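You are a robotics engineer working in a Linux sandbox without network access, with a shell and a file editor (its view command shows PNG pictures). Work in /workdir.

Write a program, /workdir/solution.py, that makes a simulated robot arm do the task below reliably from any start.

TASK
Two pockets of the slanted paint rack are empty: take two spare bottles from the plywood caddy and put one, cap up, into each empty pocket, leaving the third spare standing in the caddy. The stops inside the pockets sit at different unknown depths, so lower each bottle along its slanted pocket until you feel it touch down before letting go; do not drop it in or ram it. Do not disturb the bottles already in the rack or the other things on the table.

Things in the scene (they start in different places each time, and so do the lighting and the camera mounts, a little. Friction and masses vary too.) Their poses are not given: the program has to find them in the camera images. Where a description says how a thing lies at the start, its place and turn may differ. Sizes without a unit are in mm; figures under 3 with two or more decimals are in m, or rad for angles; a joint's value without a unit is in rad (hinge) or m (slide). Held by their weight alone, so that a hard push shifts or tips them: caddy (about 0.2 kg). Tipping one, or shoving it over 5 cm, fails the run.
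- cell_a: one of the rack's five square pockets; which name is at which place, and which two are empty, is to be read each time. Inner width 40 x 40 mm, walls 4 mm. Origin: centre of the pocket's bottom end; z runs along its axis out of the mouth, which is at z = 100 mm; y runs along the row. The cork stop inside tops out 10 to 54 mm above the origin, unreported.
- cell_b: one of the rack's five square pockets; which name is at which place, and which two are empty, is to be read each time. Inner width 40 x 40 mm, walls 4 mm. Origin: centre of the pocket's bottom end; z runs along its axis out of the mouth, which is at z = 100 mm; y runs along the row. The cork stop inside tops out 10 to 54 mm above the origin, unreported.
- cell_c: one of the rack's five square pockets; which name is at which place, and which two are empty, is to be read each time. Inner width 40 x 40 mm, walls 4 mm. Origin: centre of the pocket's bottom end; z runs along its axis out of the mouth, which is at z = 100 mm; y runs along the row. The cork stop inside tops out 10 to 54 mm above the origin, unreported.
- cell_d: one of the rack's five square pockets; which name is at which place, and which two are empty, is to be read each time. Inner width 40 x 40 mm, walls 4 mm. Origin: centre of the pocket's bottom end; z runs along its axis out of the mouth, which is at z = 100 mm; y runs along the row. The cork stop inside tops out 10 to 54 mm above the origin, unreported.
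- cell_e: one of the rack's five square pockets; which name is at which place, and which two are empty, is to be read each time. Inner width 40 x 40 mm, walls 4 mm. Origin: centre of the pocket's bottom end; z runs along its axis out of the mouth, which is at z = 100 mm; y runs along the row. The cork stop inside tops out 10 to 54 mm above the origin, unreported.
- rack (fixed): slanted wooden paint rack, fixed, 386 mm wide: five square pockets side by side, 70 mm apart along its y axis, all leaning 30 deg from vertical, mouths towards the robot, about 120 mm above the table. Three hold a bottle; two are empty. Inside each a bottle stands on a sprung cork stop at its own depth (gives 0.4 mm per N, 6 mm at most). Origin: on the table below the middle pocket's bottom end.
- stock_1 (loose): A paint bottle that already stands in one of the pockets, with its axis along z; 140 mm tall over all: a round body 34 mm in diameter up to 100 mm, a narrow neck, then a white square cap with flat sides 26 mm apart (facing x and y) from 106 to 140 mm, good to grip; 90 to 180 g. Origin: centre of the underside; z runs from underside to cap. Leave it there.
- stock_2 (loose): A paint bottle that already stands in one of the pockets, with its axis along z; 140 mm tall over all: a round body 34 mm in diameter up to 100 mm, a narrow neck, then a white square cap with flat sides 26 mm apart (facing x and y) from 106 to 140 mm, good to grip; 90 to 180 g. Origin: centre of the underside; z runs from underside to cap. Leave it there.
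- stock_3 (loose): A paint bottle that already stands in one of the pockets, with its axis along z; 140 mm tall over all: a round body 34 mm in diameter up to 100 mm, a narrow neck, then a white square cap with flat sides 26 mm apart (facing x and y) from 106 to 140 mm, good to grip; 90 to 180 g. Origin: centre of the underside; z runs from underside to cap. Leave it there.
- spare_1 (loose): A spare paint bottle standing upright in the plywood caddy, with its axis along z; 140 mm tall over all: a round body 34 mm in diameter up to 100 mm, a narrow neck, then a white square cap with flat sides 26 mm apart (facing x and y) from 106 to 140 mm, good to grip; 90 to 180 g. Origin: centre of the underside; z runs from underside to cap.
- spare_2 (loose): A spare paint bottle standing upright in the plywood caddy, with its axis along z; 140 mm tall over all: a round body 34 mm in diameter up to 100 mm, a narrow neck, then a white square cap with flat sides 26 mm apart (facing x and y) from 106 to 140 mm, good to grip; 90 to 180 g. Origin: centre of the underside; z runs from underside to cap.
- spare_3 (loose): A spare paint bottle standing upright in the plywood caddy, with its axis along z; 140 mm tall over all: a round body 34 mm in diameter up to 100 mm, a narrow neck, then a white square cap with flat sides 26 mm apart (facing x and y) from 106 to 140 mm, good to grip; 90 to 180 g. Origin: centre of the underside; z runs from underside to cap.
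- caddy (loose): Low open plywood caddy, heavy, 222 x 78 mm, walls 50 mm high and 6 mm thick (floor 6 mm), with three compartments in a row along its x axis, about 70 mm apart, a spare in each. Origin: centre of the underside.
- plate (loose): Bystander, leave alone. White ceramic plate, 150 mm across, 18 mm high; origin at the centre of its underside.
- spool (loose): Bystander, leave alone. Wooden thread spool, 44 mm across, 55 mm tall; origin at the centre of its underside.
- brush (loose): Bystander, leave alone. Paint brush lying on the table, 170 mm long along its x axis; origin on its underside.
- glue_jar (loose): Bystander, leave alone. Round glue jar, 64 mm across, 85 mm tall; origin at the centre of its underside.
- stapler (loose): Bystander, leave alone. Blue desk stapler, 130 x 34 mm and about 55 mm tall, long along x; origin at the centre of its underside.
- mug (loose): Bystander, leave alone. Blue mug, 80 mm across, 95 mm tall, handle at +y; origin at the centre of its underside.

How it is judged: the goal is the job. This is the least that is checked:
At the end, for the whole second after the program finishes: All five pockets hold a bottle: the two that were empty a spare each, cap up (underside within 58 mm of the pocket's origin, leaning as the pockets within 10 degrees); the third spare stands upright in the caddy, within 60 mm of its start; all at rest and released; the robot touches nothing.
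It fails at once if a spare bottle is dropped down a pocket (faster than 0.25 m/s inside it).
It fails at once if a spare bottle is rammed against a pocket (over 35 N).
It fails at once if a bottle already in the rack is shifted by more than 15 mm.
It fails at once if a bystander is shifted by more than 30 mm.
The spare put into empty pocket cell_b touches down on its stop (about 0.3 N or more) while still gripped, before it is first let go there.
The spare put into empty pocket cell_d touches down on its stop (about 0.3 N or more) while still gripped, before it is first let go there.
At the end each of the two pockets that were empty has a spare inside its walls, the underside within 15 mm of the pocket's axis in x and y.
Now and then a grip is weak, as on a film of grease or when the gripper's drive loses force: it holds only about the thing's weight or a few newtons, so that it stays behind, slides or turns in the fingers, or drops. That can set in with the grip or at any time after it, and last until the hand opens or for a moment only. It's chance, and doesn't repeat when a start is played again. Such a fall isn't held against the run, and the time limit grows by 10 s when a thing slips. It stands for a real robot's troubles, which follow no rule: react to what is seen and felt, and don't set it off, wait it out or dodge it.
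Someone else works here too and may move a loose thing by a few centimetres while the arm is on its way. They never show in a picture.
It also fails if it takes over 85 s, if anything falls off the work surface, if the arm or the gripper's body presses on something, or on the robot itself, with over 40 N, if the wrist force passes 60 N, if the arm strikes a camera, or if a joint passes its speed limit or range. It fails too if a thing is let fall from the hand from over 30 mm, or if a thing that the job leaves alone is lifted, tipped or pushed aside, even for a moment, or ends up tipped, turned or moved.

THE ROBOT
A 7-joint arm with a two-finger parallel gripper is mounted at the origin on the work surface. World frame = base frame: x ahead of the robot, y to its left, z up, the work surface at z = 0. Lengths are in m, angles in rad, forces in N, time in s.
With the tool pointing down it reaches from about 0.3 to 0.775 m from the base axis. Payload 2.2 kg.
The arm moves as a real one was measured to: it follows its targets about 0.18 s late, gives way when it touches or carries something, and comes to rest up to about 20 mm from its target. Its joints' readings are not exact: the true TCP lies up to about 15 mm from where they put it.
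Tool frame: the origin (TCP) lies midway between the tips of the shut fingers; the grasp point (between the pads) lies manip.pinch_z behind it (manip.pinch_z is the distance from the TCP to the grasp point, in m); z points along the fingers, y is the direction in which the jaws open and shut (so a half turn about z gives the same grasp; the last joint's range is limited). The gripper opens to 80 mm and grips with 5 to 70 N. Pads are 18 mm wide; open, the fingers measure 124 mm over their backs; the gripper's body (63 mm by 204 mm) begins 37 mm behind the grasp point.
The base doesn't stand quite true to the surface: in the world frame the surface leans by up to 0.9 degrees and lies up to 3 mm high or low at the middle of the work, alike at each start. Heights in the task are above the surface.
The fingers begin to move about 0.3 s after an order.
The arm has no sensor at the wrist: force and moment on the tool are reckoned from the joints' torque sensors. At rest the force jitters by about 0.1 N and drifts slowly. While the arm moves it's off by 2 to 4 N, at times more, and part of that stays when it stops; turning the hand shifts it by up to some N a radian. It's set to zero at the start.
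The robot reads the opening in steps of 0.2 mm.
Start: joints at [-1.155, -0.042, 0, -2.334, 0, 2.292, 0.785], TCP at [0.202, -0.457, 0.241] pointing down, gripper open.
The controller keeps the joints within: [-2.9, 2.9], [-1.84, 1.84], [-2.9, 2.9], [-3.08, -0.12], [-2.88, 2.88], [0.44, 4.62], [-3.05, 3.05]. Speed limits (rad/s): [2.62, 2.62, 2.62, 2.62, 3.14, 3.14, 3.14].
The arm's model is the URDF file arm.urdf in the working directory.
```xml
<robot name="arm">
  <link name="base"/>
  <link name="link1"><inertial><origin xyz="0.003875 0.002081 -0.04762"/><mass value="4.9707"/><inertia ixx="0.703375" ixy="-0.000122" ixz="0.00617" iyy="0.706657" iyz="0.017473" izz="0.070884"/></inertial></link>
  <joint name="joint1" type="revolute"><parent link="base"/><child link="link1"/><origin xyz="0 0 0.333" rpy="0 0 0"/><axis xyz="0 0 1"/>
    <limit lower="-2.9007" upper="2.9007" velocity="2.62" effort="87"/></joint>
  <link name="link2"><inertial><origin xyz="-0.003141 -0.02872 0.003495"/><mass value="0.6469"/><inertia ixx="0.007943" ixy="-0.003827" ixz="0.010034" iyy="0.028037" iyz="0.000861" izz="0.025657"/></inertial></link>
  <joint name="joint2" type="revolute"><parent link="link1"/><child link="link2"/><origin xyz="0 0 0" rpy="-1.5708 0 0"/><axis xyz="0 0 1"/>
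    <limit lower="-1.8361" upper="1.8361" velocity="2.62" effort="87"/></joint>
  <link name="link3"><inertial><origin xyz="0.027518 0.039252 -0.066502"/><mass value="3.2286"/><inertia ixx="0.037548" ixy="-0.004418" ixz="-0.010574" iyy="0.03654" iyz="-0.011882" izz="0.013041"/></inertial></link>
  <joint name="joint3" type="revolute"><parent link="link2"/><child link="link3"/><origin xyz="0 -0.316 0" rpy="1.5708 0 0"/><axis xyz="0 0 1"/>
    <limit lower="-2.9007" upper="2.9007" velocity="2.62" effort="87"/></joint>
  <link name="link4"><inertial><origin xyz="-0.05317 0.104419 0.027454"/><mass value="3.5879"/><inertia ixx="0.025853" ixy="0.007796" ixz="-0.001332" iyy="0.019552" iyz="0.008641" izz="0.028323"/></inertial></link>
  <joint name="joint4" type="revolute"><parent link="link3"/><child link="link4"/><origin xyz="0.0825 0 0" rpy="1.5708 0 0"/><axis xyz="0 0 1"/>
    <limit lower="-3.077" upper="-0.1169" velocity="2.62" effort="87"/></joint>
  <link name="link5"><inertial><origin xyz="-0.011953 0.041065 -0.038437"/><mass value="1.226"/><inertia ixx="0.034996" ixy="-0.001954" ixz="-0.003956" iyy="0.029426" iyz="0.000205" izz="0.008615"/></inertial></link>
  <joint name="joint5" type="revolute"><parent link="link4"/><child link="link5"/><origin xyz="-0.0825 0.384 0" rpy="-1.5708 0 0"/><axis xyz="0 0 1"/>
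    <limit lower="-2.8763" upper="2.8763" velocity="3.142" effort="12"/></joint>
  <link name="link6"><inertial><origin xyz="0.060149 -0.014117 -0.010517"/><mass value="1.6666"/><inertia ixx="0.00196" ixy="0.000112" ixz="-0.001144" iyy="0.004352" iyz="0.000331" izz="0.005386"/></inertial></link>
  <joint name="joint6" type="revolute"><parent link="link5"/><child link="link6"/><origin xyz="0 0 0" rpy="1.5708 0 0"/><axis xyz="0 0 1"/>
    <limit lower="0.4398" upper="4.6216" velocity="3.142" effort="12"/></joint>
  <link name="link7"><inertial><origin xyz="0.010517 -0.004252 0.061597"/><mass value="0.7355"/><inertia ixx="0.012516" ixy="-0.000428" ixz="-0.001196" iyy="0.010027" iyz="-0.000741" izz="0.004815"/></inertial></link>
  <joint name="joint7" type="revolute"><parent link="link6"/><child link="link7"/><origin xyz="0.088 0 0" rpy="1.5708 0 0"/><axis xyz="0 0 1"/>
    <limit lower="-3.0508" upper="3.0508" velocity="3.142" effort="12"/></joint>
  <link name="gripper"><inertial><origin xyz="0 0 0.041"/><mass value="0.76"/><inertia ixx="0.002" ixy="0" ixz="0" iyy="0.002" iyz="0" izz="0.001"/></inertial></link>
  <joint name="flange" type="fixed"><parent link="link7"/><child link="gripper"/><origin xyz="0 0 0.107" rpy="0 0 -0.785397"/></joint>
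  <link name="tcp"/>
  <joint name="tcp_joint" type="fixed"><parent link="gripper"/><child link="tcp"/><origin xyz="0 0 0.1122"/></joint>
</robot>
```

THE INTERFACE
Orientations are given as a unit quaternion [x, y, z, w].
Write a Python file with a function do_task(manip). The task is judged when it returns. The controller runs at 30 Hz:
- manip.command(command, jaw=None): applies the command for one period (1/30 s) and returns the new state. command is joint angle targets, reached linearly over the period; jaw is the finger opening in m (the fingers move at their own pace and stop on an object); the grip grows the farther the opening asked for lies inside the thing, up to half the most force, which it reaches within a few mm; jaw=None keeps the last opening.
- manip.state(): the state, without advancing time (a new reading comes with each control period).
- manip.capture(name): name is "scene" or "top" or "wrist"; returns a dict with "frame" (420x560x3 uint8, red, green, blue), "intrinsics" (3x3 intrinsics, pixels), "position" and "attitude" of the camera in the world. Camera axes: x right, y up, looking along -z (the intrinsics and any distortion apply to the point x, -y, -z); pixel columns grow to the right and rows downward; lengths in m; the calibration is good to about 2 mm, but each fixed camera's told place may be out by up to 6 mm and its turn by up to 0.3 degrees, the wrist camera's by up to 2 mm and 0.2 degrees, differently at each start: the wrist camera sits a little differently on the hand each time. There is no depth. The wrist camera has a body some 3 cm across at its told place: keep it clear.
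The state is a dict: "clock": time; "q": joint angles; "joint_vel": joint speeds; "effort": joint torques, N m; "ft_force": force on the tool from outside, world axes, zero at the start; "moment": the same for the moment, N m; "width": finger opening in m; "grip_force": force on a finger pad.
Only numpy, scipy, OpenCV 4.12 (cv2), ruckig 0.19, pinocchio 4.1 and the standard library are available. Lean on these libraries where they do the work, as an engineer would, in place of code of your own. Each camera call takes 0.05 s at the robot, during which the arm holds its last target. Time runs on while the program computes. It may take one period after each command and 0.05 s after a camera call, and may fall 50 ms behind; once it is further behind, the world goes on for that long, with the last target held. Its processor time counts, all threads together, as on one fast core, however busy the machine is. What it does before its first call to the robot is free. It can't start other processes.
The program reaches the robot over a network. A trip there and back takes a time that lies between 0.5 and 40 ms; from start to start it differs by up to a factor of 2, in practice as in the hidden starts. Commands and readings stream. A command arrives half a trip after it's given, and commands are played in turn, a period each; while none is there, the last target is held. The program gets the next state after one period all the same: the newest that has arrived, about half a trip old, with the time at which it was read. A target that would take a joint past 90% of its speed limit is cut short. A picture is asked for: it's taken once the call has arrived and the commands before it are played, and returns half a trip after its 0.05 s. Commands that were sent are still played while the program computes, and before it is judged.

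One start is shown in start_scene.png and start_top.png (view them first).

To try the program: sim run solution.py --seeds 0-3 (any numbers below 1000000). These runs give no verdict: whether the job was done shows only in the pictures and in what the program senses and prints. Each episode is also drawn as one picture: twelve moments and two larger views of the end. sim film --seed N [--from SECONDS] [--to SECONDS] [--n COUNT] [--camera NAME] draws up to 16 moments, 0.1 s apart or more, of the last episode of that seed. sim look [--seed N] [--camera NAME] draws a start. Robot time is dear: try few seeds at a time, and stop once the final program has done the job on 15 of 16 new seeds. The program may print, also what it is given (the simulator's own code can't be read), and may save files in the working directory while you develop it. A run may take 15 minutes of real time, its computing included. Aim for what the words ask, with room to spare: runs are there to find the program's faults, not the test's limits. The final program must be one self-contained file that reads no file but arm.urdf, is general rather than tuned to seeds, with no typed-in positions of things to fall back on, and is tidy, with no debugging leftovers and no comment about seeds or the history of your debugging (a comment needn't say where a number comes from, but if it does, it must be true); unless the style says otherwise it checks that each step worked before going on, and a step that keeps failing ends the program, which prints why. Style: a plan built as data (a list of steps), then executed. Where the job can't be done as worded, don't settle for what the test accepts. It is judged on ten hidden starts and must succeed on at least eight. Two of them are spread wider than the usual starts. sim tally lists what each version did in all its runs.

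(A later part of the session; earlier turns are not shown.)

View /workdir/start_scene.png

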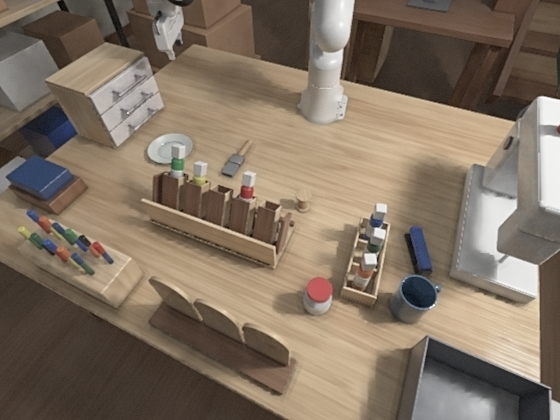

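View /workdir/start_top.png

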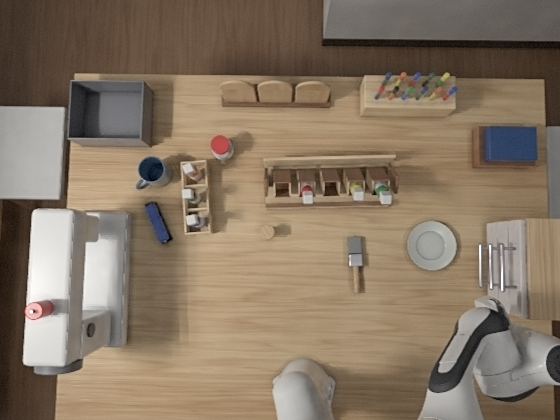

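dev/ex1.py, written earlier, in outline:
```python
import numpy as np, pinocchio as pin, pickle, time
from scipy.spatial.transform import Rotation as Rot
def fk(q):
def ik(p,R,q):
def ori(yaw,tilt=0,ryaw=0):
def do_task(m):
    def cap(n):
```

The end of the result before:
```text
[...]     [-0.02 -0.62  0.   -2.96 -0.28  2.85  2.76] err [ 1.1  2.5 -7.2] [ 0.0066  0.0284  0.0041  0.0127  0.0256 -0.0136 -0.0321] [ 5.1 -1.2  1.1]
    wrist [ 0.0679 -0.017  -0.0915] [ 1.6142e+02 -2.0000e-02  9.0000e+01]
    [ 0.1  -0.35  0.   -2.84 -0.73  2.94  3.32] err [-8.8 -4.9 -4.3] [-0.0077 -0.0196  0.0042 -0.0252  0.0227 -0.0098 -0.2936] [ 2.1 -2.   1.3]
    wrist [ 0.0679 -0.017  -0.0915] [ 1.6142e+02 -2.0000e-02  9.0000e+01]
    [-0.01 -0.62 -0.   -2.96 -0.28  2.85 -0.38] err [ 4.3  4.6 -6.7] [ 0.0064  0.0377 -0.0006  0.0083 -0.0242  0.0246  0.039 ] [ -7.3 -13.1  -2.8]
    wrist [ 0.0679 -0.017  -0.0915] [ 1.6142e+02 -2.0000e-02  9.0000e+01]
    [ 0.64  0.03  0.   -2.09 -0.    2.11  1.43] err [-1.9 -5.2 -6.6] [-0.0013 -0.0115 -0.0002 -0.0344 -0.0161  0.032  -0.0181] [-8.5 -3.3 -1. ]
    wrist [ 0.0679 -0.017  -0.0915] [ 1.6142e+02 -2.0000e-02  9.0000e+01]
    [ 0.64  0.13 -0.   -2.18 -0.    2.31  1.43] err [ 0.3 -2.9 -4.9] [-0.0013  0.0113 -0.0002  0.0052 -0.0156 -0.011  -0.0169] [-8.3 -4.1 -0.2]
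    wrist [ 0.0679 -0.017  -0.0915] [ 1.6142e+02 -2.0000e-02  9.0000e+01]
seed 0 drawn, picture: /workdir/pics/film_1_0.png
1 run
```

```bash
cd /workdir; python3 -c "
import cv2,numpy as np,pickle
log,p=pickle.load(open('data/ex1.pkl','rb'))
im=[c['frame'][:,:,::-1] for c in p]
cv2.imwrite('m.png',np.vstack([np.hstack(im[4:7]),np.hstack(im[7:10])]))
cv2.imwrite('m2.png',cv2.resize(im[5],None,fx=3,fy=3,interpolation=cv2.INTER_CUBIC))
"
```

View /workdir/m.png

View /workdir/pics/film_1_0.png

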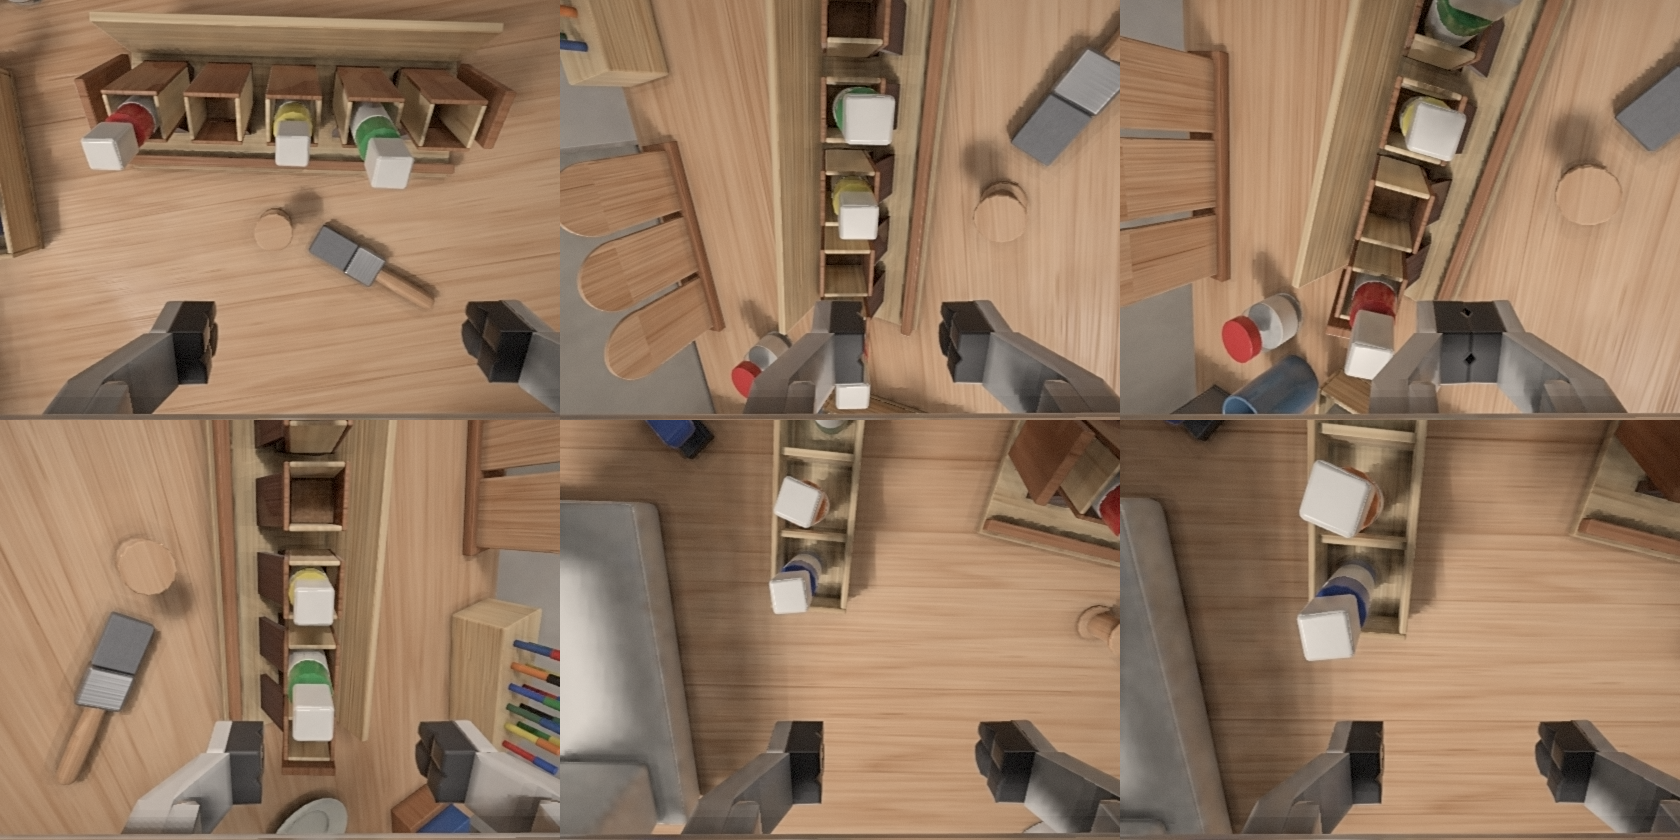

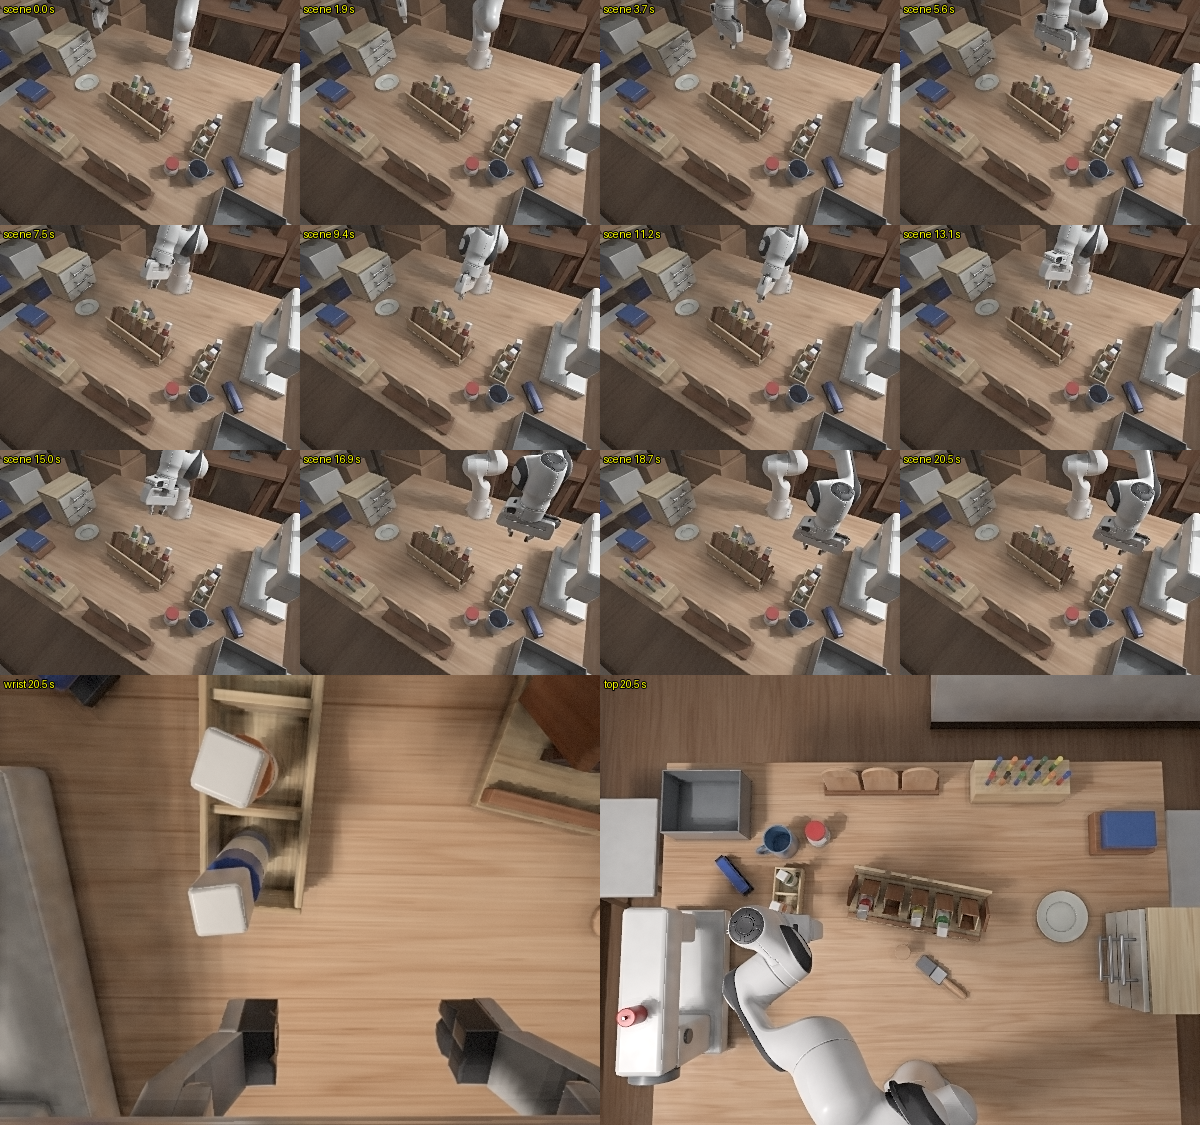

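```bash
cd /workdir; cat > dev/plot.py <<'E'
import numpy as np, cv2
COL=[(0,0,255),(0,160,0),(255,0,0),(0,160,200),(200,0,200),(200,160,0),(0,0,0)]
def plot(t,panels,fn,W=1500,H=190):
    out=[]
    for name,Y in panels:
        Y=np.array(Y,float).reshape(len(t),-1); im=np.full((H,W,3),255,np.uint8)
        lo,hi=np.nanmin(Y),np.nanmax(Y); hi+=1e-9
        X=lambda x:(60+(x-t[0])/(t[-1]-t[0])*(W-70)); V=lambda y:H-12-(y-lo)/(hi-lo)*(H-24)
        st=10**np.floor(np.log10((hi-lo)/2)); st*=2 if (hi-lo)/st>10 else 1
        for y in np.arange(np.ceil(lo/st)*st,hi,st):
            cv2.line(im,(60,int(V(y))),(W,int(V(y))),(225,)*3); cv2.putText(im,'%.3g'%(y if abs(y)>1e-9 else 0),(2,int(V(y))+4),0,.4,(0,0,0))
        for x in range(int(np.ceil(t[0])),int(t[-1])+1):
            cv2.line(im,(int(X(x)),0),(int(X(x)),H),(225,)*3); cv2.putText(im,str(x),(int(X(x)),H-1),0,.35,(0,0,0))
        for k in range(Y.shape[1]):
            cv2.polylines(im,[np.c_[X(np.array(t)),V(Y[:,k])].astype(np.int32)],False,COL[k%7],1,cv2.LINE_AA)
        cv2.putText(im,name,(70,14),0,.5,(0,0,0)); out.append(im)
    cv2.imwrite(fn,np.vstack(out))
E
cat > dev/an1.py <<'E'
import sys; sys.path.insert(0,'dev')
from ex1 import *; from plot import plot
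log,p=pickle.load(open('data/ex1.pkl','rb'))
qc=np.array([l[0] for l in log]); g=lambda k:np.array([l[1][k] for l in log])
t=g('clock');q=g('q');v=g('joint_vel');e=g('effort')
G=np.array([pin.computeGeneralizedGravity(M,D,x).copy() for x in q])
JF=np.array([pin.computeFrameJacobian(M,D,x,F,pin.LOCAL_WORLD_ALIGNED).T@np.r_[f,m] for x,f,m in zip(q,g('ft_force'),g('moment'))])
plot(t,[('v',v),('qc-q-.18v',np.clip(qc-q-.18*v,-.1,.1)),('eff-G',e-G),('JtF',JF),('F',g('ft_force')),('M',g('moment'))],'m.png')
for j in range(7):
    k=(np.abs(v[:,j])>.03)&(np.abs(qc[:,6])<3)
    if k.sum()<10: continue
    a=np.gradient(v[:,j])*30
    A=np.c_[v[k,j],np.sign(v[k,j]),a[k],np.ones(k.sum())]; c=np.linalg.lstsq(A,(qc-q)[k,j],rcond=None)[0]; print(j,c.round(4),np.std(A@c-(qc-q)[k,j]).round(4))
print(np.diff(t)[:20], q[60:63])
E
python3 dev/an1.py
```

View /workdir/m.png

```text
0 [0.1951 0.0063 0.0221 0.0025] 0.0047
1 [ 0.2234  0.0254  0.0349 -0.0071] 0.0157
3 [0.2562 0.0174 0.0264 0.0085] 0.008
4 [ 0.1861  0.021   0.0161 -0.0011] 0.0024
5 [ 0.207   0.0199  0.0181 -0.0079] 0.006
6 [ 0.2184  0.0317  0.0177 -0.0117] 0.0188
[0.0333 0.0333 0.0334 0.0333 0.0333 0.0334 0.0333 0.0333 0.0334 0.0333
 0.0333 0.0334 0.0333 0.0333 0.0334 0.0333 0.0333 0.0334 0.0333 0.0333] [[-8.96797101e-01 -3.26067077e-01  2.51110556e-03 -2.32724080e+00
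   2.71921755e-06  2.00745948e+00  7.81388512e-01]
 [-8.96785702e-01 -3.26067753e-01  2.51046110e-03 -2.32724409e+00
   1.25441055e-06  2.00746118e+00  7.81379197e-01]
 [-8.96791938e-01 -3.26063779e-01  2.51576120e-03 -2.32724060e+00
   7.26193942e-07  2.00746660e+00  7.81382148e-01]]
```

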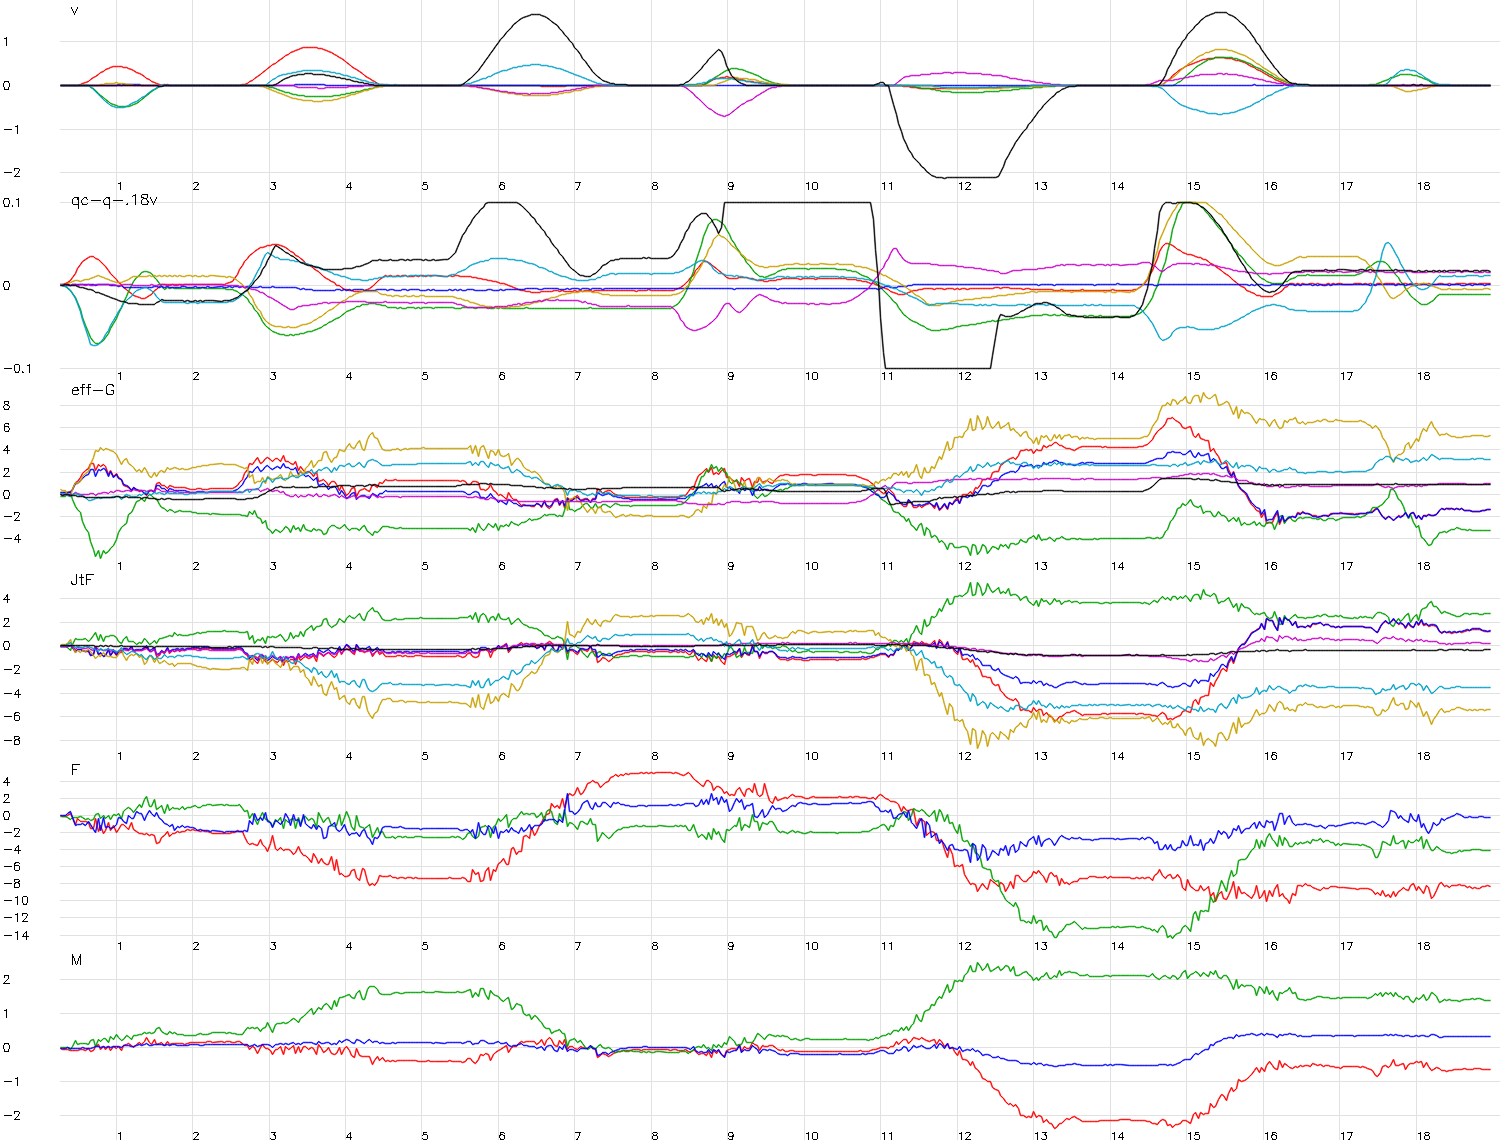

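```bash
cd /workdir; cat > dev/an2.py <<'E'
import sys; sys.path.insert(0,'dev')
from ex1 import *; from plot import plot
np.set_printoptions(suppress=True,precision=2,linewidth=160)
log,p=pickle.load(open('data/ex1.pkl','rb'))
qc=np.array([l[0] for l in log]); g=lambda k:np.array([l[1][k] for l in log])
t=g('clock');q=g('q');v=g('joint_vel');e=g('effort')
G=np.array([pin.computeGeneralizedGravity(M,D,x).copy() for x in q])
J=np.array([pin.computeFrameJacobian(M,D,x,F,pin.LOCAL_WORLD_ALIGNED).copy() for x in q])
JF=np.einsum('nij,ni->nj',J,np.c_[g('ft_force'),g('moment')])
tau=e-G+JF
ok=(t<8.5)|(t>13)
for lag in (0,.5,1,1.5,2,2.5,3):
    qd=np.array([np.interp(np.arange(len(t))-lag,np.arange(len(t)),qc[:,j]) for j in range(7)]).T
    er=qd-q
    cols=[]
    for x in (er,-v):
        for j in range(7):
            c=np.zeros_like(q); c[:,j]=x[:,j]; cols.append(c)
        for s in (slice(0,3),slice(3,6)):
            cols.append(np.einsum('nij,nik,nk->nj',J[:,s],J[:,s],x))
    A=np.stack([c[ok].ravel() for c in cols],1); c=np.linalg.lstsq(A,tau[ok].ravel(),rcond=None)[0]
    print(lag,c,np.std(A@c-tau[ok].ravel()))
a=np.gradient(v,axis=0)*30
I=np.array([pin.rnea(M,D,x,y,z).copy() for x,y,z in zip(q,v,a)])-G
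plot(t,[('v',v),('tau',tau),('tau-I',tau-I)],'m.png',H=330)
E
python3 dev/an2.py
```

View /workdir/m.png

```text
0 [22.36 28.69 73.95 19.65 38.53 36.52  8.22 72.45  3.74  5.17  4.55 16.3   5.53  8.22  6.86  1.67  4.89  0.58] 0.5459753796703694
0.5 [27.51 29.31 73.34 22.8  39.27 39.79  9.53 74.24  4.33  5.82  4.38 17.23  6.11  7.84  7.11  1.83  4.14  0.64] 0.5363487084143751
1 [34.2  29.77 72.83 26.29 39.95 43.04 10.97 75.43  4.98  6.59  4.15 18.46  6.66  7.42  7.27  1.98  3.22  0.7 ] 0.5273328404534023
1.5 [41.32 30.06 72.58 29.5  40.42 45.77 12.19 75.92  5.55  7.21  3.84 19.77  7.03  6.91  7.19  2.03  2.12  0.72] 0.5210484922210074
2 [49.97 30.18 72.51 32.65 40.85 48.19 13.29 75.88  6.06  7.84  3.49 21.33  7.28  6.36  6.97  2.03  0.93  0.71] 0.5172026037931942
2.5 [58.02 30.14 72.61 35.07 41.14 49.92 13.97 75.48  6.38  8.1   3.07 22.73  7.26  5.76  6.52  1.93 -0.31  0.65] 0.5171609208016437
3 [66.58 29.93 72.84 37.   41.41 51.19 14.37 74.67  6.56  8.17  2.62 24.18  7.07  5.13  5.94  1.76 -1.56  0.56] 0.5208911409835753
```

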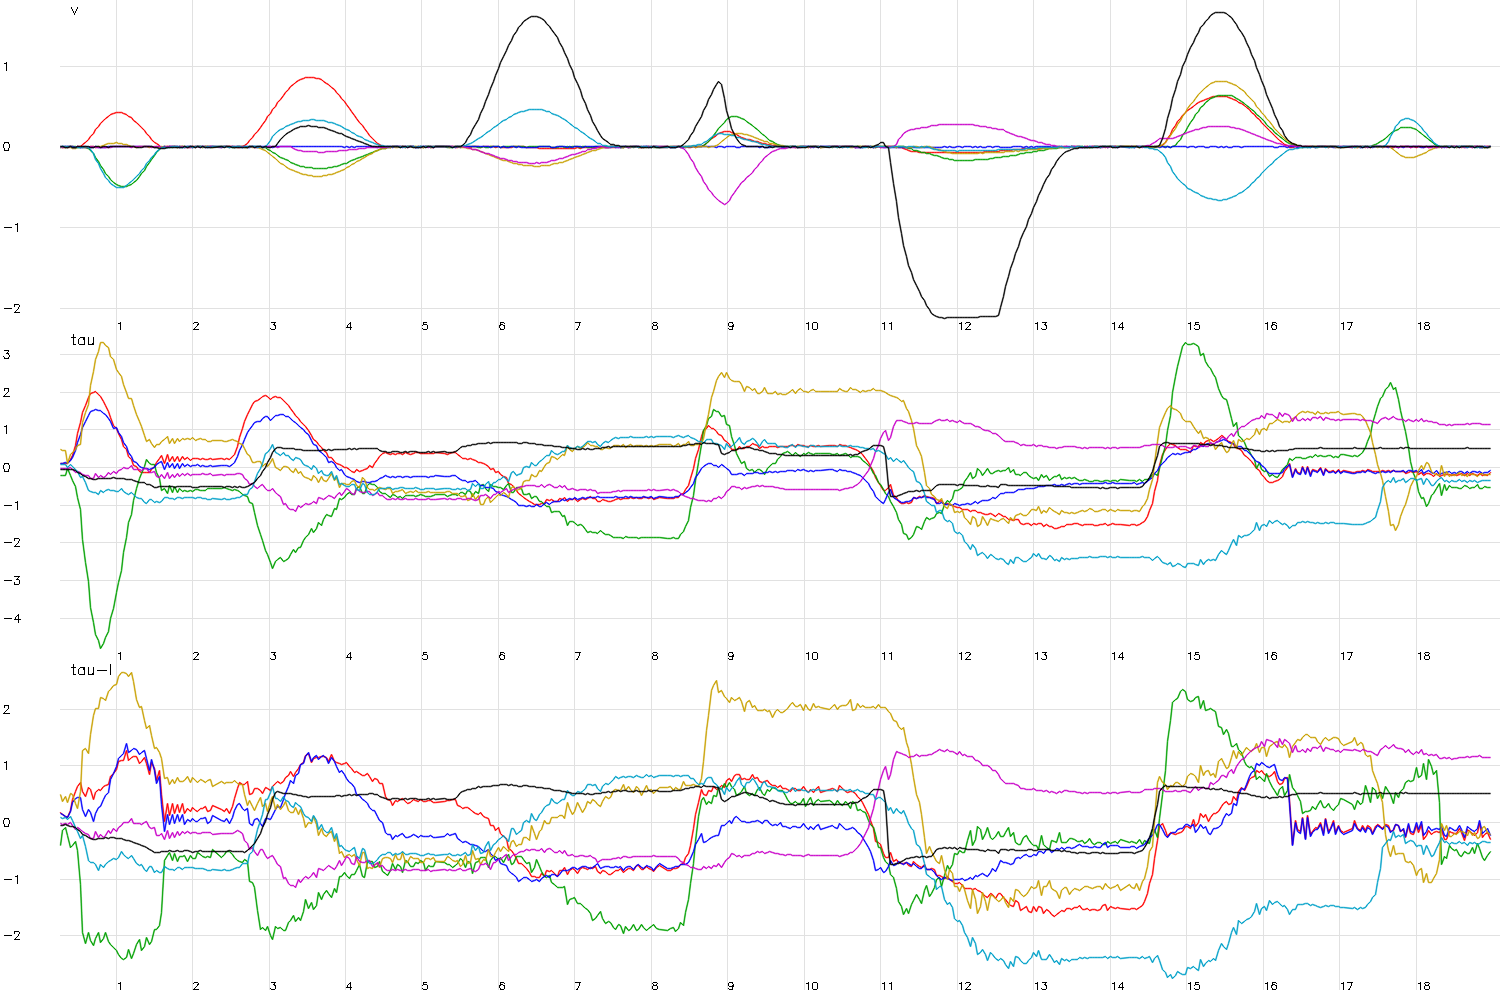

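```bash
cd /workdir; cat >> dev/an2.py <<'E'
print('with moment offset')
Z=np.array([fk(x)[:3,2] for x in q]); ex=np.einsum('nij,ni->nj',J[:,3:],np.cross(Z,g('ft_force')))
for lag in (0,1,1.5,2,3):
    qd=np.array([np.interp(np.arange(len(t))-lag,np.arange(len(t)),qc[:,j]) for j in range(7)]).T
    er=qd-q
    cols=[]
    for x in (er,-v):
        for j in range(7):
            c=np.zeros_like(q); c[:,j]=x[:,j]; cols.append(c)
        for s in (slice(0,3),slice(3,6)):
            cols.append(np.einsum('nij,nik,nk->nj',J[:,s],J[:,s],x))
    cols.append(ex)
    A=np.stack([c[ok].ravel() for c in cols],1); c=np.linalg.lstsq(A,tau[ok].ravel(),rcond=None)[0]
    print(lag,c,np.std(A@c-tau[ok].ravel()))
import cv2
im=[c['frame'][:,:,::-1] for c in p]
cv2.imwrite('m.png',np.vstack([cv2.resize(im[4][:220],None,fx=3,fy=3,interpolation=cv2.INTER_CUBIC),cv2.resize(im[7][:220],None,fx=3,fy=3,interpolation=cv2.INTER_CUBIC)]))
cv2.imwrite('m2.png',np.vstack([cv2.resize(im[0][130:290,130:410],None,fx=5,fy=5,interpolation=cv2.INTER_CUBIC),cv2.resize(im[1][120:300,170:450],None,fx=5,fy=5,interpolation=cv2.INTER_CUBIC)]))
E
python3 dev/an2.py | tail -6
```

View /workdir/m.png

View /workdir/m2.png

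```text
with moment offset
0 [ 12.26  26.72  65.27  21.56  34.08  24.42   6.29 151.27   6.76   2.53   5.19 -11.05   5.61   6.45   4.22   1.19  21.72   1.34   0.1 ] 0.3714563188124243
1 [ 21.12  27.57  61.21  29.61  34.72  26.68   8.73 178.16   8.67   3.65   4.93 -11.39   7.1    5.57   4.04   1.49  21.96   1.5    0.11] 0.32197547165482354
1.5 [ 26.7   27.84  59.67  33.61  34.86  27.29   9.86 191.07   9.47   4.19   4.73 -10.92   7.64   5.04   3.77   1.57  21.31   1.51   0.11] 0.3014595642065668
2 [ 33.66  28.    58.35  37.6   34.95  27.56  10.89 204.25  10.16   4.76   4.51  -9.86   8.06   4.5    3.42   1.6   20.31   1.46   0.12] 0.2848520690166871
3 [ 46.9   28.2   56.96  43.28  35.05  27.31  11.94 225.56  10.71   5.17   3.94  -6.79   8.01   3.35   2.51   1.4   16.4    1.18   0.12] 0.27979940427947525
```

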